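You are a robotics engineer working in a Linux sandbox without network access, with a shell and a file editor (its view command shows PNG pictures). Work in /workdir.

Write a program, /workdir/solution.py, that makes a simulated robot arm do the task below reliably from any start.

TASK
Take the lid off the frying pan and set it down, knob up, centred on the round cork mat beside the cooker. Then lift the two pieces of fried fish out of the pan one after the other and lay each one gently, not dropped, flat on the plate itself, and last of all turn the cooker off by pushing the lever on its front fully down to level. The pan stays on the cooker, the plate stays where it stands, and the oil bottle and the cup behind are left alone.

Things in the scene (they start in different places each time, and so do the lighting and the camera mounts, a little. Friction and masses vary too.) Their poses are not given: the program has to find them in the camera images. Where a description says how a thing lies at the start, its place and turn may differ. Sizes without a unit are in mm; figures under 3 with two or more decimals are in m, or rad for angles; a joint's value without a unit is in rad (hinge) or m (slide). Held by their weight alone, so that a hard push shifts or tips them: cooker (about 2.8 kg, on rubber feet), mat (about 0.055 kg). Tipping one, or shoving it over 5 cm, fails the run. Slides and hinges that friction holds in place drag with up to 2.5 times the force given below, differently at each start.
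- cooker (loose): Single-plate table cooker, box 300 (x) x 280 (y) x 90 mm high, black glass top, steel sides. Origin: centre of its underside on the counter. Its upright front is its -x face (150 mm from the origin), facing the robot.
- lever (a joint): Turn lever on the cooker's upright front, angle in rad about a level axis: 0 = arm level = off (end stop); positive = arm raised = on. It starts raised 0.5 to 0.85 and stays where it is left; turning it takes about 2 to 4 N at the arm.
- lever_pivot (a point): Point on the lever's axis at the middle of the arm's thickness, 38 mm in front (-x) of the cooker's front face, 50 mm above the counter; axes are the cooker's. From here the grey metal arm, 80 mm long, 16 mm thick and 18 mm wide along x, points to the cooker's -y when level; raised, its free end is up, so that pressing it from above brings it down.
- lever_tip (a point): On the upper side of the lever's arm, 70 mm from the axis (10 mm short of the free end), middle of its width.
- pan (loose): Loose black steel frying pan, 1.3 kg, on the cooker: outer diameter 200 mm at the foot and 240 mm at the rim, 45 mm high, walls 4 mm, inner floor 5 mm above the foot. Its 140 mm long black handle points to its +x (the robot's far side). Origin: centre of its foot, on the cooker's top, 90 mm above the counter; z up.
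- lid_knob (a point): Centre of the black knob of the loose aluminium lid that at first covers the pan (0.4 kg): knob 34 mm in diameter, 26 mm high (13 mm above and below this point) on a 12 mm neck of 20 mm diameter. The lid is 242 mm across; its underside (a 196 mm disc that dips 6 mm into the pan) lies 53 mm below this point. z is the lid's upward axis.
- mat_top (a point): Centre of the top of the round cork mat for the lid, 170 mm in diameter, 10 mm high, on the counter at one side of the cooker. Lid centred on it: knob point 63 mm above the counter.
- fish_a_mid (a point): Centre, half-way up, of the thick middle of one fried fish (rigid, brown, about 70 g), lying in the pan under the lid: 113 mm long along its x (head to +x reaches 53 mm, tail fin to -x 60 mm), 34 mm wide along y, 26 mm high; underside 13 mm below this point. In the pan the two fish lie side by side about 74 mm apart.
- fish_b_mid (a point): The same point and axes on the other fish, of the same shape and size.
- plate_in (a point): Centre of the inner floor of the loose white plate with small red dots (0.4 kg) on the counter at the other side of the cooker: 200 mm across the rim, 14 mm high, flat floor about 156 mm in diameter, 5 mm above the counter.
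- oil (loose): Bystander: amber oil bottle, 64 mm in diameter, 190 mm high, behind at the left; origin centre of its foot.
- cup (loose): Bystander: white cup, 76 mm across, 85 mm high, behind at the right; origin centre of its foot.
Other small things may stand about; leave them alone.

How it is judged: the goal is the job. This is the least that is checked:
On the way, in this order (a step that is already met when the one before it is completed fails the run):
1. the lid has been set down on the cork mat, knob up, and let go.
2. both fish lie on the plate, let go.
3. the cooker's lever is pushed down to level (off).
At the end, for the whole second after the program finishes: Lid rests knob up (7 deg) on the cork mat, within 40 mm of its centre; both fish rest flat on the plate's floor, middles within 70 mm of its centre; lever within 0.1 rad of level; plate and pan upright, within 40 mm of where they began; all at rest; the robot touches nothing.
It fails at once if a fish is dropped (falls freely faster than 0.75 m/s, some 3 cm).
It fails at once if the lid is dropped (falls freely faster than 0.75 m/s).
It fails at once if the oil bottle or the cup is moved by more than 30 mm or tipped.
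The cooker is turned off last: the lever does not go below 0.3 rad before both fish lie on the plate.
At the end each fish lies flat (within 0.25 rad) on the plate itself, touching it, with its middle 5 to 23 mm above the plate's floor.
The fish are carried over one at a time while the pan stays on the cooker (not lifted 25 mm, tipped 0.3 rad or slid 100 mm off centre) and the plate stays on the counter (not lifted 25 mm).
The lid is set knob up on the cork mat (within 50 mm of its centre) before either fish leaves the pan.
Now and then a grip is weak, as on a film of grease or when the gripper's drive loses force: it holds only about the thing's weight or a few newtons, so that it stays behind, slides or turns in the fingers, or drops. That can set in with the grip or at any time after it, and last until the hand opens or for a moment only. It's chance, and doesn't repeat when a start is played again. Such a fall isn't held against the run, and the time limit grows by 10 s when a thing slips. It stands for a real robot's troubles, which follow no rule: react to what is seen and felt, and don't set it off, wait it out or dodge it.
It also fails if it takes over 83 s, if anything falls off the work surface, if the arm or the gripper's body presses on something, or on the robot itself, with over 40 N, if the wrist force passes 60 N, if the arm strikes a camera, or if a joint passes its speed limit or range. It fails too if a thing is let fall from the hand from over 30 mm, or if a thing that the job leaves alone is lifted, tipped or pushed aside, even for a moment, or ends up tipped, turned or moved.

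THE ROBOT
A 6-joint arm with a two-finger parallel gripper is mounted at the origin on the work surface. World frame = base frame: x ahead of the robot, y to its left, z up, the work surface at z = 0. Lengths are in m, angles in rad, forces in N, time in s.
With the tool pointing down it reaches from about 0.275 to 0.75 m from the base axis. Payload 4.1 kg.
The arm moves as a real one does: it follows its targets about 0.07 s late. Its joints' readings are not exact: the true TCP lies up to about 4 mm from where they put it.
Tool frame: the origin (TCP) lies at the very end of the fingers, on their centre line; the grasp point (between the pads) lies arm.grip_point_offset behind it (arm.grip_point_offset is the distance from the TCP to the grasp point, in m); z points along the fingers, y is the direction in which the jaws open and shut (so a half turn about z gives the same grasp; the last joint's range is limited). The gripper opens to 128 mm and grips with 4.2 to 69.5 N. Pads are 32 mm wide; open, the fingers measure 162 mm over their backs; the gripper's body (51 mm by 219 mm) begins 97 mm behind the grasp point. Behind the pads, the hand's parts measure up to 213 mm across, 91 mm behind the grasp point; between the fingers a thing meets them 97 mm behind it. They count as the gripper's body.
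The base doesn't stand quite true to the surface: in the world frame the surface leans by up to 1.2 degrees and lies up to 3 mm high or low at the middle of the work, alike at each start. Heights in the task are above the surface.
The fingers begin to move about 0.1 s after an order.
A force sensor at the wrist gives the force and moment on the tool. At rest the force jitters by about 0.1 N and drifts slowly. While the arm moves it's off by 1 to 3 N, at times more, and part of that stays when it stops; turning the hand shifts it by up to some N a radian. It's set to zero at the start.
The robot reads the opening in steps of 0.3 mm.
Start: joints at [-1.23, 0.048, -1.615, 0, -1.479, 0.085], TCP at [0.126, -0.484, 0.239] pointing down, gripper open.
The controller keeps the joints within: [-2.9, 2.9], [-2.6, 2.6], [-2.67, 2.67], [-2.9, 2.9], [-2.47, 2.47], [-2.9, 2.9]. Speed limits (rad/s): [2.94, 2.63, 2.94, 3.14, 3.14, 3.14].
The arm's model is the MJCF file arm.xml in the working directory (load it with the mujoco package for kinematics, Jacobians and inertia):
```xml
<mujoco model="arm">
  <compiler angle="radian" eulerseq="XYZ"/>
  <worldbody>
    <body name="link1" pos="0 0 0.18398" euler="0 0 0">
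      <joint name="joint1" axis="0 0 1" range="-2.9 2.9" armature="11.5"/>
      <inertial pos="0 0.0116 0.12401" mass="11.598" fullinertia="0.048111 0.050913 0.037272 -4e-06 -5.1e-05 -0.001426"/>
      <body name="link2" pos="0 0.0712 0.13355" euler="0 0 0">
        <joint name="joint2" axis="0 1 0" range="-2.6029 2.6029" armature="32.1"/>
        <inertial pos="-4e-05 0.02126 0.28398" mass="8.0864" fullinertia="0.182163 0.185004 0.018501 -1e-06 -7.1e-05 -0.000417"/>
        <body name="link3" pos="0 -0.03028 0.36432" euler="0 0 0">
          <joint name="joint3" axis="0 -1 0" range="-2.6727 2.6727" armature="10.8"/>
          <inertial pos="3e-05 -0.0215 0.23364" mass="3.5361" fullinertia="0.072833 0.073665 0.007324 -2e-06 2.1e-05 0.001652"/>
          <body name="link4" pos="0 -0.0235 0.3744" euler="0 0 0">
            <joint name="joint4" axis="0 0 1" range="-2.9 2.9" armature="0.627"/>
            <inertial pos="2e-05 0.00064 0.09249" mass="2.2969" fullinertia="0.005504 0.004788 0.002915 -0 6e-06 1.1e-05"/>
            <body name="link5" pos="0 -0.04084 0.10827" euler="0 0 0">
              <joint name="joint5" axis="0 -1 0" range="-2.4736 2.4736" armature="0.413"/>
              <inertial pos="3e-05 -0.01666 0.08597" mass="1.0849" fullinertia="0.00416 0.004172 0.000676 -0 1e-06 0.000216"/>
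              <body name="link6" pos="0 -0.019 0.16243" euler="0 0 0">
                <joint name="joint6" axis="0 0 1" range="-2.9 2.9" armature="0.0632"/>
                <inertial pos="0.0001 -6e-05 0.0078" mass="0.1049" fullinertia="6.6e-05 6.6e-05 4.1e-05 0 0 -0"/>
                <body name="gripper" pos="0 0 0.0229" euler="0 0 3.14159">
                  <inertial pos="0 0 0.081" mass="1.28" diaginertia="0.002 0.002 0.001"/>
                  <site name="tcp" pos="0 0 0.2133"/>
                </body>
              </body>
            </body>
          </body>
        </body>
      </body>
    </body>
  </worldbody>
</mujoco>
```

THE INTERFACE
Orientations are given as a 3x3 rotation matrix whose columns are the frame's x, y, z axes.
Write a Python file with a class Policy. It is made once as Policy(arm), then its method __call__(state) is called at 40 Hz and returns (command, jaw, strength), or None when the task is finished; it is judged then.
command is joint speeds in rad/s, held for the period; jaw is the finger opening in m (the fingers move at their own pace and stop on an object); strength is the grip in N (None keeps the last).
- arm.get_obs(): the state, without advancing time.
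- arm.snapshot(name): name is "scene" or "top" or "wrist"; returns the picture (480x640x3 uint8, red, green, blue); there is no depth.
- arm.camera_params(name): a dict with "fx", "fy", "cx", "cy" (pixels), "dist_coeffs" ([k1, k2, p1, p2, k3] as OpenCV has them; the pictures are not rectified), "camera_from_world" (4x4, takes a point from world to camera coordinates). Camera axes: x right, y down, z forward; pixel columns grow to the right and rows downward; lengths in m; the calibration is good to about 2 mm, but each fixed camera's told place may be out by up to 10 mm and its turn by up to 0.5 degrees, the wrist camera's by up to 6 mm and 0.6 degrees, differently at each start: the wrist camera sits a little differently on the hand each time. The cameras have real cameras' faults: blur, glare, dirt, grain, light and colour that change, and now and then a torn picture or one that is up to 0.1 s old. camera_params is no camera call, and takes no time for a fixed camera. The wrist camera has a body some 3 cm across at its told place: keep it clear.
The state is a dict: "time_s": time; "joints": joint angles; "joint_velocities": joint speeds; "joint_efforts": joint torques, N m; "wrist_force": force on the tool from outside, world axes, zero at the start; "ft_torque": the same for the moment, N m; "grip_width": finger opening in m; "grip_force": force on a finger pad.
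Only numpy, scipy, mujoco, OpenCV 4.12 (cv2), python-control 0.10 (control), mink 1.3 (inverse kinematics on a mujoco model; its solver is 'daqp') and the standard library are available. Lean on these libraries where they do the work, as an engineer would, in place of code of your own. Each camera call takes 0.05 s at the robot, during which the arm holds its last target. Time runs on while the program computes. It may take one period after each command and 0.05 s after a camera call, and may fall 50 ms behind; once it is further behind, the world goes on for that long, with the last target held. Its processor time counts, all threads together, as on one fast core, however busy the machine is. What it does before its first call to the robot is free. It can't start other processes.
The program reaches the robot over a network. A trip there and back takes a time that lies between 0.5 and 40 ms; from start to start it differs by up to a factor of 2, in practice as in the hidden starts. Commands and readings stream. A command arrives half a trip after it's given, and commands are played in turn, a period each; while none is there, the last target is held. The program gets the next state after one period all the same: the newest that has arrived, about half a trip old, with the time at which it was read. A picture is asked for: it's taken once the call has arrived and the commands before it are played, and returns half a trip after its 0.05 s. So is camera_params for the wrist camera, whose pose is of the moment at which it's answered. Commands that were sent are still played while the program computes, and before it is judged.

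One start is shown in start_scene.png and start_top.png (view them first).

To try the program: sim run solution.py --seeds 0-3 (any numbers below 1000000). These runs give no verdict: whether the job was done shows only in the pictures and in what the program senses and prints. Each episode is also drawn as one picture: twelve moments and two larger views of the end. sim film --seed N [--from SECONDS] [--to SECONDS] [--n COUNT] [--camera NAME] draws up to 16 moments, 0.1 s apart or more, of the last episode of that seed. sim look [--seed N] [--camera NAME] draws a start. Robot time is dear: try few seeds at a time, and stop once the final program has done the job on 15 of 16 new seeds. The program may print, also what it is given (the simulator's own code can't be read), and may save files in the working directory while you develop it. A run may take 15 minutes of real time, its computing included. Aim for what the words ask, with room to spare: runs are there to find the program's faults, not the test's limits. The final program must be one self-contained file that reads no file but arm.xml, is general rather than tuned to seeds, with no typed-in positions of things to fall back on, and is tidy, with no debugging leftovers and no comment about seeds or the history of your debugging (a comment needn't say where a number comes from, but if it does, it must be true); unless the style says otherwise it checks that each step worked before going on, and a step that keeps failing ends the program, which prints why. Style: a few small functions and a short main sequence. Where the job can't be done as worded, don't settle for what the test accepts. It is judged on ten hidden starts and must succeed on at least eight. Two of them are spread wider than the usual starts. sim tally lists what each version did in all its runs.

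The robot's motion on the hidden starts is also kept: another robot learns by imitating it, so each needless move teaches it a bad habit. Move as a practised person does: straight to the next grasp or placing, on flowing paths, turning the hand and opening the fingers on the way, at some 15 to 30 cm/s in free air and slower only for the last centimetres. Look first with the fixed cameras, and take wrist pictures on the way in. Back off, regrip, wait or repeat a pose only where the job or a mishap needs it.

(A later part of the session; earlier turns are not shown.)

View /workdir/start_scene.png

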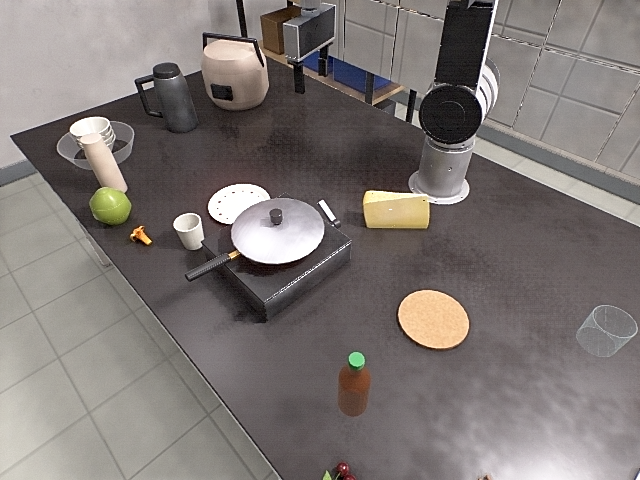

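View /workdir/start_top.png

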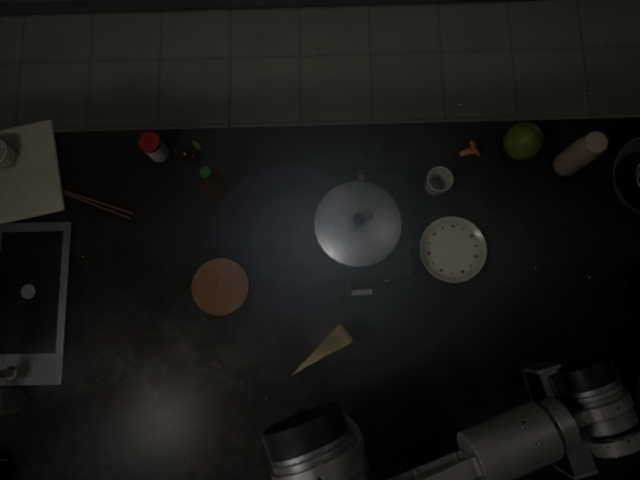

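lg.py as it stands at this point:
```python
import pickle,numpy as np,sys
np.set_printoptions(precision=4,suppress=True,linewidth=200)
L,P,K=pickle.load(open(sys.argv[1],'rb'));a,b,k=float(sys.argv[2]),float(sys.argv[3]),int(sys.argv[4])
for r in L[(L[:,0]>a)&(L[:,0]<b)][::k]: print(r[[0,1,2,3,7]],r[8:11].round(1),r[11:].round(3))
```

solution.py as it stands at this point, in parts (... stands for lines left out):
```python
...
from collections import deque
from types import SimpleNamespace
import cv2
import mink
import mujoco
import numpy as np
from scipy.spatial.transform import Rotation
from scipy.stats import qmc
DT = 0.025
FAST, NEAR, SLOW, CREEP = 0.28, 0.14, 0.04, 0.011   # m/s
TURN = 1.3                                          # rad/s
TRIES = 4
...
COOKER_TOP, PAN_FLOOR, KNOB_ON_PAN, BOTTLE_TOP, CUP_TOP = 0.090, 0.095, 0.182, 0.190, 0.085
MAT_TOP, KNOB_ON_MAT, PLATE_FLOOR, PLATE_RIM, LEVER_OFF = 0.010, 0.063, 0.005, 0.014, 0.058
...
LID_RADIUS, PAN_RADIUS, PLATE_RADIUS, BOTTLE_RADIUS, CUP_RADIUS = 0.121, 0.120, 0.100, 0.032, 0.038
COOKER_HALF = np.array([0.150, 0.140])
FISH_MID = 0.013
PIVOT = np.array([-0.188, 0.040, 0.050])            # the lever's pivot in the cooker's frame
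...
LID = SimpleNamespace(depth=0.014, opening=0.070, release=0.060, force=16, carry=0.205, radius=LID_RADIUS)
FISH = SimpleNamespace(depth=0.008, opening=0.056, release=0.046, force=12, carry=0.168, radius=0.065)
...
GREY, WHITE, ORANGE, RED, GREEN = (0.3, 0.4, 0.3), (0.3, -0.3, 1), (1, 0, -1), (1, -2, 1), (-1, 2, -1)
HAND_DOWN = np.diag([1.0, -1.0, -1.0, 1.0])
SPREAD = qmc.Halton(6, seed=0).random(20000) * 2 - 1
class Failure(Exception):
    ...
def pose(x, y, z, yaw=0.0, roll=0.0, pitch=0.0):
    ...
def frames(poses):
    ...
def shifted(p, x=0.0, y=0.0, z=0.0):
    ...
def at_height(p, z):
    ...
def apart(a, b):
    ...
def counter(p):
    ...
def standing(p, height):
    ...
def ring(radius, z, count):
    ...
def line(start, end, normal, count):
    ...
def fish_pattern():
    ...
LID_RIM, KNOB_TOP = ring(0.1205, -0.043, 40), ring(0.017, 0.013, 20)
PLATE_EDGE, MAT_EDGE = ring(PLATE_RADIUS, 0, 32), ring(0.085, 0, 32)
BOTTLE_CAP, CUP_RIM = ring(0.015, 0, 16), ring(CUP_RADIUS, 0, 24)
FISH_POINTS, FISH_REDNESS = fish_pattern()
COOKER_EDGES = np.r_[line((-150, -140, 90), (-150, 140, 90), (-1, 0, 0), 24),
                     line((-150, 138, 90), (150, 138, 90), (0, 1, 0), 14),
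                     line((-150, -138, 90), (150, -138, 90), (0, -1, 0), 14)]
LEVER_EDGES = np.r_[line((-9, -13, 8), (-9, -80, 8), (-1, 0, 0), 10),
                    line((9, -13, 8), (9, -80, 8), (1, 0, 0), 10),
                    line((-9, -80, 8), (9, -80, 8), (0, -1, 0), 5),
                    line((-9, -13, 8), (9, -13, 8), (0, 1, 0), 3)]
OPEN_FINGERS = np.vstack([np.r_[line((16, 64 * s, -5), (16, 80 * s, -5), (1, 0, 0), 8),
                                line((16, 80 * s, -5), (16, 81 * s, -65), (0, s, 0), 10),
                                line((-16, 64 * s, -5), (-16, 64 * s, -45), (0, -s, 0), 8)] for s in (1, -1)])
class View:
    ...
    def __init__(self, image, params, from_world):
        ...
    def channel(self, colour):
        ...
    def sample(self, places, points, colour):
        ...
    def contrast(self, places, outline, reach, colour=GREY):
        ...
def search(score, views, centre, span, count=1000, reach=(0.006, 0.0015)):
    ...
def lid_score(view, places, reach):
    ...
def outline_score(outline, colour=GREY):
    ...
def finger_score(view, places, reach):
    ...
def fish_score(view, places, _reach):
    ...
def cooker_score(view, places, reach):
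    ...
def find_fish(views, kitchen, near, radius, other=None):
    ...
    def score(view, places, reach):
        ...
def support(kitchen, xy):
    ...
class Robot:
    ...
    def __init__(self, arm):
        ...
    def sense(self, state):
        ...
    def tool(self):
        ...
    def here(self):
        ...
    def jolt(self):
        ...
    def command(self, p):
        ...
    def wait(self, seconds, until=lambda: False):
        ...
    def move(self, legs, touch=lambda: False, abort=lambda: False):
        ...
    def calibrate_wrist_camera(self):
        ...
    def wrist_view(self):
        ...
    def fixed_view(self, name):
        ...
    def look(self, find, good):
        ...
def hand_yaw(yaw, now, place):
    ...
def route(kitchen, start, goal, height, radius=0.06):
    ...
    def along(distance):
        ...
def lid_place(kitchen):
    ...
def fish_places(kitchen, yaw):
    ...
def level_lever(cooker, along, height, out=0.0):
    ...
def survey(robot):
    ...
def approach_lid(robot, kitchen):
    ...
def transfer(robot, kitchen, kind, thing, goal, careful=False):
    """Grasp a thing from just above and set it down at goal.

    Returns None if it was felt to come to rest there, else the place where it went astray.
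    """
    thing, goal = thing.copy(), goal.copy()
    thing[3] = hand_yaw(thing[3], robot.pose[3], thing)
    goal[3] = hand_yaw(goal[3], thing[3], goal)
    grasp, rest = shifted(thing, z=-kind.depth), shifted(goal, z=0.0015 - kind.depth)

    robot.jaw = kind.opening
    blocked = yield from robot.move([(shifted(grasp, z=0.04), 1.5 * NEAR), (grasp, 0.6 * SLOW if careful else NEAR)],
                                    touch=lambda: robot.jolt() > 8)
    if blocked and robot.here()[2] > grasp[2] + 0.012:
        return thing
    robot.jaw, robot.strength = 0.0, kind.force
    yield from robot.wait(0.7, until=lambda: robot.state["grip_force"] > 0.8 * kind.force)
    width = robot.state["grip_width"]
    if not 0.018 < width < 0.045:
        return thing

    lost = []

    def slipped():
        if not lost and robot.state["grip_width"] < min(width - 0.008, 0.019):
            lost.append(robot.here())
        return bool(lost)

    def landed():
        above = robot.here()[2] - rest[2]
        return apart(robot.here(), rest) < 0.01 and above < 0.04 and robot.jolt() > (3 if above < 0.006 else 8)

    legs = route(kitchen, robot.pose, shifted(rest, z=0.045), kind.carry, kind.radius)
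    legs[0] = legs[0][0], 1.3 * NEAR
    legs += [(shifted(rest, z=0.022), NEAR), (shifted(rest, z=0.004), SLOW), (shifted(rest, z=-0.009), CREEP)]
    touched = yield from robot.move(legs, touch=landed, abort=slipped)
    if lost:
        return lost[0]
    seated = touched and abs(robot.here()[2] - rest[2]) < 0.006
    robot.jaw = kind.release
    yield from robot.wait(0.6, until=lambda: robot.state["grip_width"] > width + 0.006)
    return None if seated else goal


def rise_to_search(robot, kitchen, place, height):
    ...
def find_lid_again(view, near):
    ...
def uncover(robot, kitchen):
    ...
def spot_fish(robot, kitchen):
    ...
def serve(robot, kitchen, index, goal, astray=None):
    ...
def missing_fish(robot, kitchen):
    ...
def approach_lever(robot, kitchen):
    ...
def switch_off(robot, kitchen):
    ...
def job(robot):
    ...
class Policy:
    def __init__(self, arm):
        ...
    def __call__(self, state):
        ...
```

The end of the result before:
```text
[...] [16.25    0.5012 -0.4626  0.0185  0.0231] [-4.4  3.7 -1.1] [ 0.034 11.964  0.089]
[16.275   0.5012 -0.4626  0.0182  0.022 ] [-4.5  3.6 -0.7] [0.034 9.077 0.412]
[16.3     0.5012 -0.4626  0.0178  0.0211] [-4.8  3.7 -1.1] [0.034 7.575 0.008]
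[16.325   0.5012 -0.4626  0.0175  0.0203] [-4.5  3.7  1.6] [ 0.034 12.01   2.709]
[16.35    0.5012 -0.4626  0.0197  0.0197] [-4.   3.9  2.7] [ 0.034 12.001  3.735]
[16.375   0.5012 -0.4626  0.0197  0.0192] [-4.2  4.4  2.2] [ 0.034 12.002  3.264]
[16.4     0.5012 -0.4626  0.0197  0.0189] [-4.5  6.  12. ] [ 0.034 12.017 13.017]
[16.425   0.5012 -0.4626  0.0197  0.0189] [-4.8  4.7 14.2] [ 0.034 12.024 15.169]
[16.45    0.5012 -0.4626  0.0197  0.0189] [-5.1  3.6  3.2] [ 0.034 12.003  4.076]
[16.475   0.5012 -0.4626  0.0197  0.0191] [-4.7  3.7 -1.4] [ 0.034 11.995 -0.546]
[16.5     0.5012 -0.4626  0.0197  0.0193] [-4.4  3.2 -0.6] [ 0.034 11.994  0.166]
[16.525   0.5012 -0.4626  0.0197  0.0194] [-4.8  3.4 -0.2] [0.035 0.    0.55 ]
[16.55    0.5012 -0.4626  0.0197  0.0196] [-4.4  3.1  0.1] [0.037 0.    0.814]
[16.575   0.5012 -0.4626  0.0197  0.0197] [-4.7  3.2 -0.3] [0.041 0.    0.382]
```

```bash
cd /workdir; python - <<'E'
s=open('solution.py').read()
def rep(a,b):
    global s
    assert s.count(a)==1,a
    s=s.replace(a,b)
rep("(3 if above < 0.006 else 8)","(4.5 if above < 0.006 else 8)")
rep("seated = touched and abs(robot.here()[2] - rest[2]) < 0.006","seated = touched and robot.here()[2] < rest[2] + 0.006")
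open('solution.py','w').write(s)
E
cat > inj.py <<'E'
_g={'n':0,'on':False,'t':None,'p':None}
def INJECT(s,c):
    held=s.state['grip_force']>8 and s.jaw==0 and s.state['grip_width']>.02
    if held and not _g['on']: _g['n']+=1;_g['p']=s.here()
    _g['on']=held
    h=s.here()
    if held and _g['n']==WHICH and _g['t'] is None and np.linalg.norm((h-_g['p'])[:3] if DIST<.04 else (h-_g['p'])[:2])>DIST: _g['t']=_now();print(_now(),'INJECT',h)
    if _g['t'] is not None and _now()<_g['t']+.15: return c[0],.04,c[2]
    return c
E
cat > go.sh <<'E'
# seed which dist
(cat solution.py dbg.py inj.py; echo "WHICH,DIST=$2,$3") > inj_$1.py; sim run inj_$1.py --seeds $1 --film | grep -v "^    0.0 " > d/o_$1.txt
E
bash go.sh 11 1 0.01 & bash go.sh 12 1 0.05 & bash go.sh 13 1 0.14 & bash go.sh 14 2 0.02 & wait; cat d/o_1[1-4].txt
cat > t5.py <<'E'
import pickle,glob,numpy as np,cv2
from solution import *
np.set_printoptions(precision=2,suppress=True,linewidth=200)
for f in sorted(glob.glob('d/run*'))[4:12]:
    L,P,K=pickle.load(open(f,'rb'));k=SimpleNamespace(**K);o=[]
    for mode in(0,1,2):
        r=[]
        for t,im,p,T in P[4:-3]:
            v=View(im,p,T)
            if mode: v.image=(np.log(v.image.astype(np.float32)+(30,80)[mode-1])*(130,180)[mode-1])
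            r.append(find_fish([v],k,k.pan,.055)[1] if t<21 else find_fish([v],k,k.plate,.055)[1])
        o.append(np.array(r))
    print(*o)
E
python t5.py
```

```text
seed 11: ran (46.45 s, 0.82 s of it while the program computed)
  peaks (forces smoothed over 0.04 s; joint_speed as a share of its limit): {'wrist_N': 21.82, 'joint_speed': 0.39}
  printed:
    3.55 lid_sc [ 0.631 -0.123  0.184  0.   ] 0.86
    lid nudge 0.0 mat [ 0.3591 -0.4479] plate [0.4182 0.2587] ck [ 0.628  -0.135   0.0016 -0.4176]
    5.38 INJECT [ 0.6277 -0.1242  0.1815  0.      0.      0.    ]
    the lid did not arrive as expected; looking for it
    7.86 lid_sc [ 0.618 -0.152  0.162  0.    -0.218  0.272] 0.85
    7.86 lid_sc [ 0.616 -0.15   0.16   0.    -0.127  0.199] 0.69
    9.93 touch dz 7.8 w 0.0699
    the lid did not arrive as expected; looking for it
    11.3 lid_sc [ 0.619 -0.153  0.176  0.    -0.107  0.093] 0.92
    11.3 lid_sc [ 0.616 -0.153  0.186  0.    -0.097  0.049] 0.87
    the lid did not arrive as expected; looking for it
    16.93 lid_sc [ 0.603 -0.199  0.173  0.     0.011  0.063] 0.88
    16.93 lid_sc [ 0.6   -0.196  0.188  0.    -0.006  0.027] 0.81
    23.2 touch dz -3.1 w 0.0336
    23.4 score [ 0.661 -0.11   0.    -0.957] 0.88
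    23.4 score [ 0.599 -0.144  0.     2.058] 0.84
    26.32 score [ 0.662 -0.107  0.    -0.978] 0.92
    31.7 touch dz -6.2 w 0.0339
    34.72 score [ 0.6   -0.144  0.     2.096] 0.94
    39.49 touch dz 0.4 w 0.0343
    41.62 score [ 0.446  0.272  0.    -0.909] 0.8
    41.62 score [0.391 0.244 0.    2.179] 0.84
    41.91 cooker [ 0.629 -0.132  0.002 -0.409 -0.622  0.   ] 0.61
    44.16 touch dz -0.5 w 0.0003
    d/run1799217130.91.pkl
seed 11 drawn, picture: /workdir/pics/film_30_11.png
1 run
seed 12: ran (41.38 s, 0.79 s of it while the program computed)
  peaks (forces smoothed over 0.04 s; joint_speed as a share of its limit): {'wrist_N': 18.38, 'joint_speed': 0.28}
  printed:
    3.9 lid_sc [0.679 0.044 0.182 0.   ] 0.72
    lid nudge 0.0 mat [ 0.4996 -0.3684] plate [0.5976 0.3465] ck [ 0.68    0.0543  0.0005 -0.0315]
    5.97 INJECT [ 0.6584 -0.0078  0.2094  0.      0.      0.    ]
    the lid did not arrive as expected; looking for it
    8.47 lid_sc [ 0.583 -0.249  0.054  0.    -0.128  0.   ] 0.89
    8.47 lid_sc [ 0.581 -0.256  0.057  0.    -0.026  0.024] 0.83
    15.08 touch dz 0.5 w 0.0336
    15.28 score [ 0.696  0.075  0.    -0.751] 0.91
    15.28 score [0.657 0.017 0.    2.263] 0.91
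    18.19 score [ 0.694  0.074  0.    -0.746] 0.94
    18.87 touch dz 7.9 w 0.0561
    a fish is not where it should be; looking for it
    20.22 score [ 0.694  0.075  0.    -0.741] 0.96
    21.63 score [ 0.695  0.074  0.    -0.741] 0.94
    27.48 touch dz -1.1 w 0.0339
    30.19 score [0.65  0.017 0.    2.332] 0.94
    34.54 touch dz -0.0 w 0.0339
    36.62 score [ 0.606  0.375  0.    -0.198] 0.85
    36.62 score [0.592 0.313 0.    2.887] 0.82
    36.89 cooker [ 0.677  0.055  0.001 -0.002 -0.498  0.   ] 0.65
    39.12 touch dz -0.4 w 0.0003
    d/run1799217098.82.pkl
seed 12 drawn, picture: /workdir/pics/film_29_12.png
1 run
seed 13: ran (37.8 s, 0.68 s of it while the program computed)
  peaks (forces smoothed over 0.04 s; joint_speed as a share of its limit): {'wrist_N': 18.67, 'joint_speed': 0.22}
  printed:
    3.73 lid_sc [ 0.632 -0.051  0.183  0.   ] 0.83
    lid nudge 0.0 mat [0.4766 0.3217] plate [ 0.4696 -0.4218] ck [ 0.6345 -0.0648  0.0011 -0.1776]
    6.06 INJECT [0.5767 0.0833 0.2085 0.     0.     0.    ]
    the lid did not arrive as expected; looking for it
    8.56 lid_sc [ 0.54   0.228  0.05   0.     0.016 -0.017] 0.93
    8.56 lid_sc [ 0.541  0.231  0.052  0.    -0.01   0.01 ] 0.89
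    15.28 touch dz -3.1 w 0.0336
    15.47 score [ 0.599 -0.071  0.    -1.108] 0.87
    15.47 score [ 0.661 -0.026  0.    -1.136] 0.84
    18.14 score [ 0.599 -0.072  0.    -4.221] 0.94
    22.77 touch dz 0.2 w 0.0339
    25.78 score [ 0.66  -0.026  0.    -1.094] 0.92
    30.56 touch dz -0.6 w 0.0339
    33.06 score [ 0.438 -0.437  0.    -1.199] 0.66
    33.06 score [ 0.502 -0.418  0.    -1.118] 0.73
    33.33 cooker [ 0.633 -0.062  0.001 -0.172 -0.589  0.   ] 0.71
    35.55 touch dz -0.5 w 0.0003
    d/run1799217091.44.pkl
seed 13 drawn, picture: /workdir/pics/film_31_13.png
1 run
seed 14: ran (39.98 s, 0.78 s of it while the program computed)
  peaks (forces smoothed over 0.04 s; joint_speed as a share of its limit): {'wrist_N': 18.52, 'joint_speed': 0.29}
  printed:
    3.57 lid_sc [ 0.621 -0.094  0.183  0.   ] 0.79
    lid nudge 0.0 mat [ 0.3689 -0.4359] plate [0.547  0.4397] ck [ 0.6152 -0.0963  0.0015 -0.1755]
    8.29 touch dz 0.7 w 0.0336
    8.49 score [ 0.613 -0.056  0.     0.232] 0.88
    8.49 score [ 0.625 -0.129  0.    -3.003] 0.87
    11.24 score [ 0.617 -0.055  0.     0.233] 0.92
    12.94 INJECT [ 0.6136 -0.0546  0.1269  0.2168  0.      0.    ]
    a fish is not where it should be; looking for it
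    15.5 score [ 0.618 -0.052  0.    -0.259] 0.93
    17.06 score [ 0.621 -0.052  0.    -0.244] 0.94
    23.66 touch dz -0.9 w 0.0339
    27.2 score [ 0.627 -0.128  0.    -2.994] 0.93
    32.38 touch dz 0.7 w 0.0339
    35.17 score [ 0.562  0.469  0.    -0.652] 0.8
    35.17 score [ 0.52   0.419  0.    -3.739] 0.79
    35.47 cooker [ 0.616 -0.092  0.001 -0.179 -0.662  0.   ] 0.58
    37.69 touch dz -0.4 w 0.0003
    d/run1799217093.41.pkl
seed 14 drawn, picture: /workdir/pics/film_28_14.png
1 run
[0.9  0.93 0.94 0.86] [0.91 0.91 0.93 0.88] [0.9  0.92 0.94 0.87]
[0.91 0.94 0.95 0.86] [0.9  0.93 0.94 0.85] [0.9  0.94 0.94 0.86]
[0.91 0.93 0.92 0.88] [0.9  0.91 0.89 0.85] [0.9  0.92 0.9  0.86]
[0.91 0.93 0.92 0.91] [0.91 0.93 0.92 0.89] [0.91 0.93 0.93 0.9 ]
[0.85 0.89 0.91 0.85] [0.86 0.84 0.89 0.89] [0.86 0.86 0.9  0.88]
[0.88 0.93 0.92 0.87] [0.87 0.92 0.91 0.85] [0.87 0.93 0.91 0.86]
[0.9  0.94 0.94 0.73] [0.9  0.93 0.92 0.85] [0.9  0.94 0.93 0.84]
[0.8  0.94 0.93 0.79 0.67] [0.91 0.93 0.92 0.8  0.86] [0.88 0.94 0.92 0.8  0.81]
```

```bash
cd /workdir; sim film --seed 11 --from 5 --to 20 --n 16 --camera scene; sim film --seed 12 --from 5.8 --to 7.3 --n 16 --camera scene; python lg.py d/run1799217098.82.pkl 18.2 19.1 1; echo;  python lg.py d/run1799217130.91.pkl 9.5 16 5
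```

View /workdir/pics/film_29_12.png

View /workdir/pics/film_30_11.png

```text
picture: /workdir/pics/part_1_11.png
picture: /workdir/pics/part_2_12.png
[18.2167  0.6961  0.0752  0.1783  0.1809] [ 0.  -0.8  0.9] [0.06  0.    0.606]
[18.2417  0.6961  0.0752  0.1782  0.181 ] [ 0.  -0.6  0.3] [0.06  0.    0.032]
[18.2667  0.6961  0.0752  0.1781  0.1811] [ 0.  -0.6 -0. ] [ 0.06   0.    -0.214]
[18.2917  0.6961  0.0752  0.1777  0.1811] [ 0.1 -0.5  0.2] [ 0.06   0.    -0.021]
[18.3167  0.696   0.0752  0.1771  0.1811] [ 0.1 -0.5  0.3] [0.06  0.    0.073]
[18.3417  0.6959  0.0752  0.1761  0.181 ] [ 0.1 -0.5  0.4] [0.059 0.    0.138]
[18.3667  0.6957  0.0753  0.1747  0.1808] [ 0.3 -0.5  0.4] [0.057 0.    0.117]
[18.3917  0.6955  0.0753  0.1728  0.1805] [-0.1 -0.8  0.5] [0.057 0.    0.162]
[18.4167  0.6952  0.0753  0.1703  0.1801] [-0.2 -0.7  0.7] [0.056 0.    0.374]
[18.4417  0.6949  0.0753  0.1674  0.1795] [ 0.1 -0.5  1. ] [0.056 0.    0.702]
[18.4667  0.6945  0.0753  0.164   0.1785] [ 0.3 -0.5  1.2] [0.056 0.    0.899]
[18.4917  0.6941  0.0754  0.1602  0.1772] [ 0.1 -0.4  1.2] [0.056 0.    0.908]
[18.5167  0.6937  0.0754  0.1561  0.1753] [ 0.5 -0.8  1.3] [0.056 0.    0.953]
[18.5417  0.6933  0.0754  0.1518  0.1728] [ 0.3 -0.7  2. ] [0.056 0.    1.597]
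[18.5667  0.6929  0.0755  0.1474  0.1697] [ 0.1 -1.1  2.1] [0.056 0.    1.712]
[18.5917  0.6926  0.0755  0.1429  0.1661] [ 0.4 -0.9  1.7] [0.056 0.    1.295]
[18.6167  0.6923  0.0755  0.1385  0.1619] [-0.1 -1.2  1.3] [0.056 0.    0.684]
[18.6417  0.6921  0.0755  0.1343  0.1573] [ 0.4 -1.   0.5] [ 0.056  0.    -0.099]
[18.6667  0.6919  0.0755  0.1302  0.1525] [ 0.1 -0.6  0.2] [ 0.056  0.    -0.374]
[18.6917  0.6918  0.0755  0.1263  0.1476] [ 0.2 -1.   1.2] [0.056 0.    0.412]
[18.7167  0.6917  0.0755  0.1225  0.1426] [ 0.1 -0.2  0.4] [ 0.056  0.    -0.157]
[18.7417  0.6917  0.0755  0.119   0.1378] [-0.6 -0.6  0.3] [ 0.056  0.    -0.303]
[18.7667  0.6917  0.0755  0.1158  0.1331] [-0.3 -0.4  0.2] [ 0.056  0.    -0.402]
[18.7917  0.6917  0.0755  0.1128  0.1287] [ 0.5 -0.6 -0.2] [ 0.056  0.    -0.779]
[18.8167  0.6917  0.0755  0.1101  0.1245] [-0.3 -0.2  0.4] [ 0.056  0.    -0.191]
[18.8417  0.6917  0.0755  0.1206  0.1206] [ 0.8  1.6 16.4] [ 0.056 10.155 15.571]
[18.8667  0.6917  0.0755  0.1206  0.1173] [-0.2 -0.7  1.3] [0.056 0.045 0.207]
[18.8917  0.6917  0.0755  0.1207  0.114 ] [ 0.5 -0.7 -2.4] [ 0.056  0.    -3.516]
[18.9167  0.6917  0.0755  0.1207  0.1118] [ 1.8 -0.3 -1.6] [ 0.056  0.385 -2.715]
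[18.9417  0.6917  0.0755  0.121   0.111 ] [-0.3 -0.7 -3.6] [ 0.056  0.03  -4.412]
[18.9667  0.6917  0.0755  0.1215  0.1119] [-1.1 -0.6 -1.1] [ 0.056  0.003 -1.589]
[18.9917  0.6917  0.0755  0.1223  0.1135] [-1.2 -0.9 -1.4] [ 0.056  0.    -1.794]
[19.0167  0.6917  0.0755  0.1236  0.1157] [-0.7 -0.8  0. ] [ 0.056  0.    -0.34 ]
[19.0417  0.6917  0.0755  0.1255  0.118 ] [ 0.4 -0.7  0.1] [ 0.056  0.    -0.162]
[19.0667  0.6917  0.0755  0.1281  0.1203] [ 0.8 -0.5  0.6] [0.056 0.    0.327]
[19.0917  0.6917  0.0755  0.1313  0.1224] [ 0.6 -0.6  0.7] [0.056 0.    0.415]

[ 9.5083  0.6179 -0.1486  0.17    0.1766] [ 3.6  1.7 -0.6] [ 0.07   0.    -0.332]
[ 9.6333  0.6173 -0.149   0.1671  0.1708] [ 3.2  2.  -0.5] [ 0.07   0.    -0.307]
[ 9.7583  0.6167 -0.1494  0.1642  0.167 ] [ 3.1  2.  -0.3] [0.07  0.    0.041]
[ 9.8833  0.6161 -0.1497  0.1613  0.1642] [4.  3.  7.6] [0.07  3.933 7.917]
[10.0083  0.6161 -0.1497  0.1642  0.1634] [5.2 3.2 8.8] [0.07  4.751 8.937]
[10.1333  0.6161 -0.1497  0.1701  0.1648] [3.4 2.1 1. ] [ 0.07   0.392 -1.33 ]
[10.2583  0.6142 -0.1497  0.1896  0.1654] [ 4.9  2.4 -1.6] [ 0.07   0.    -3.881]
[10.3833  0.6063 -0.1498  0.2195  0.1803] [ 3.   1.6 -2.4] [ 0.07   0.    -3.057]
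[10.5083  0.5933 -0.1498  0.2511  0.2173] [ 2.6  1.3 -0.3] [0.07  0.    0.815]
[10.6333  0.5817 -0.1498  0.277   0.2567] [1.6 1.1 1.7] [0.07  0.    2.811]
[10.7583  0.5766 -0.1498  0.2885  0.2821] [1.9 1.4 1.2] [0.07  0.    1.268]
[10.8833  0.5759 -0.1498  0.29    0.2917] [1.8 1.2 1.2] [0.07  0.    0.034]
[11.0083  0.5759 -0.1498  0.29    0.2901] [ 2.2  1.2 -0. ] [ 0.07   0.    -1.174]
[11.1333  0.5759 -0.1498  0.29    0.2882] [ 2.4  1.2 -0.2] [ 0.07   0.    -1.001]
[11.4167  0.576  -0.1498  0.2899  0.2896] [ 2.2  1.1 -0.1] [ 0.07   0.    -0.179]
[11.5417  0.5776 -0.1499  0.2869  0.2904] [2.4 1.2 0.2] [0.07  0.    0.167]
[11.6667  0.5842 -0.15    0.2743  0.2893] [1.7 1.  0.7] [0.07 0.   0.69]
[11.7917  0.5953 -0.1502  0.2532  0.2791] [2.8 0.5 1.7] [0.07  0.    1.488]
[11.9167  0.6068 -0.1504  0.2312  0.2554] [2.  1.6 0.5] [ 0.07   0.    -0.193]
[12.0417  0.6145 -0.1506  0.2154  0.2289] [ 2.4  2.  -0.3] [ 0.07   0.    -1.073]
[12.1667  0.6168 -0.1509  0.2085  0.2102] [ 2.9  2.5 -1.1] [ 0.07   0.    -1.551]
[12.2917  0.6168 -0.1511  0.2053  0.2052] [ 2.8  1.3 -0.4] [ 0.07   0.    -0.154]
[12.4167  0.6166 -0.1514  0.2023  0.2073] [2.6 1.6 0.5] [0.07  0.    0.748]
[12.5417  0.6165 -0.1517  0.1994  0.2065] [2.5 1.5 0.6] [0.07  0.    0.855]
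[12.6667  0.6163 -0.152   0.1964  0.2023] [ 2.1  1.5 -0.5] [ 0.07   0.    -0.761]
[12.7917  0.6162 -0.1523  0.1934  0.1976] [2.9 1.6 0.1] [ 0.07   0.    -0.207]
[12.9167  0.616  -0.1526  0.1905  0.194 ] [ 2.2  1.7 -0.1] [ 0.07   0.    -0.324]
[13.0417  0.6159 -0.1529  0.1875  0.1913] [2.7 1.5 0.3] [0.07  0.    0.268]
[13.1667  0.6158 -0.1532  0.1845  0.1885] [2.6 1.7 0.5] [0.07 0.   0.46]
[13.2917  0.6156 -0.1534  0.1816  0.1854] [2.3 1.5 0.4] [0.07  0.    0.046]
[13.4167  0.6155 -0.1537  0.1786  0.1823] [ 2.8  1.8 -0. ] [ 0.07   0.    -0.325]
[13.5417  0.6153 -0.154   0.1757  0.1793] [2.5 1.7 0.3] [0.07  0.    0.009]
[13.6667  0.6152 -0.1543  0.1733  0.1764] [2.5 1.5 0.1] [ 0.07   0.    -0.126]
[13.7917  0.6151 -0.1544  0.1722  0.1739] [2.3 1.9 0.1] [ 0.07   0.    -0.001]
[13.9167  0.6151 -0.1544  0.1721  0.1727] [ 2.6  1.8 -0.1] [ 0.07  0.   -0.19]
[14.0417  0.6151 -0.1544  0.1721  0.1727] [2.6 1.8 0.1] [0.07  0.    0.041]
[14.1667  0.6151 -0.1544  0.1721  0.1727] [2.5 1.7 0. ] [ 0.054  0.    -0.083]
[14.2917  0.6151 -0.1544  0.1721  0.1727] [1.9 1.7 0.5] [ 0.034 15.972  0.404]
[14.4167  0.6151 -0.1544  0.1739  0.1727] [2.1 2.5 0.3] [ 0.034 15.971  0.209]
[14.5417  0.6135 -0.1563  0.1835  0.173 ] [ 2.9  1.1 -2.3] [ 0.034 16.    -2.424]
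[14.6667  0.6038 -0.1673  0.1975  0.18  ] [ 3.   3.7 -2.5] [ 0.034 15.995 -2.523]
[14.7917  0.5845 -0.1895  0.2044  0.1971] [ 3.8  2.9 -0.5] [ 0.033 15.971  0.972]
[14.9167  0.562  -0.2153  0.205   0.2084] [3.3 1.3 1.5] [0.006 0.    3.254]
[15.0417  0.5436 -0.2364  0.205   0.2086] [1.8 0.8 0.2] [0.    0.    1.212]
[15.1667  0.5353 -0.2458  0.205   0.2073] [ 0.9 -0.2  0. ] [ 0.     0.    -0.285]
[15.2917  0.5343 -0.247   0.205   0.2075] [1.5 0.2 0.3] [ 0.     0.    -0.028]
[15.4167  0.5343 -0.247   0.205   0.2066] [2.2 1.1 0. ] [ 0.     0.    -0.238]
[15.5417  0.5343 -0.247   0.205   0.2052] [ 2.4  1.4 -0.1] [ 0.008  0.    -0.091]
[15.6667  0.5343 -0.247   0.205   0.2052] [2.5 1.3 0.3] [0.032 0.    0.222]
[15.7917  0.5346 -0.2461  0.2062  0.2053] [2.5 1.1 0.3] [0.045 0.    0.192]
[15.9167  0.5371 -0.2386  0.2158  0.2062] [ 2.4  0.3 -0.5] [ 0.046  0.    -0.648]
```

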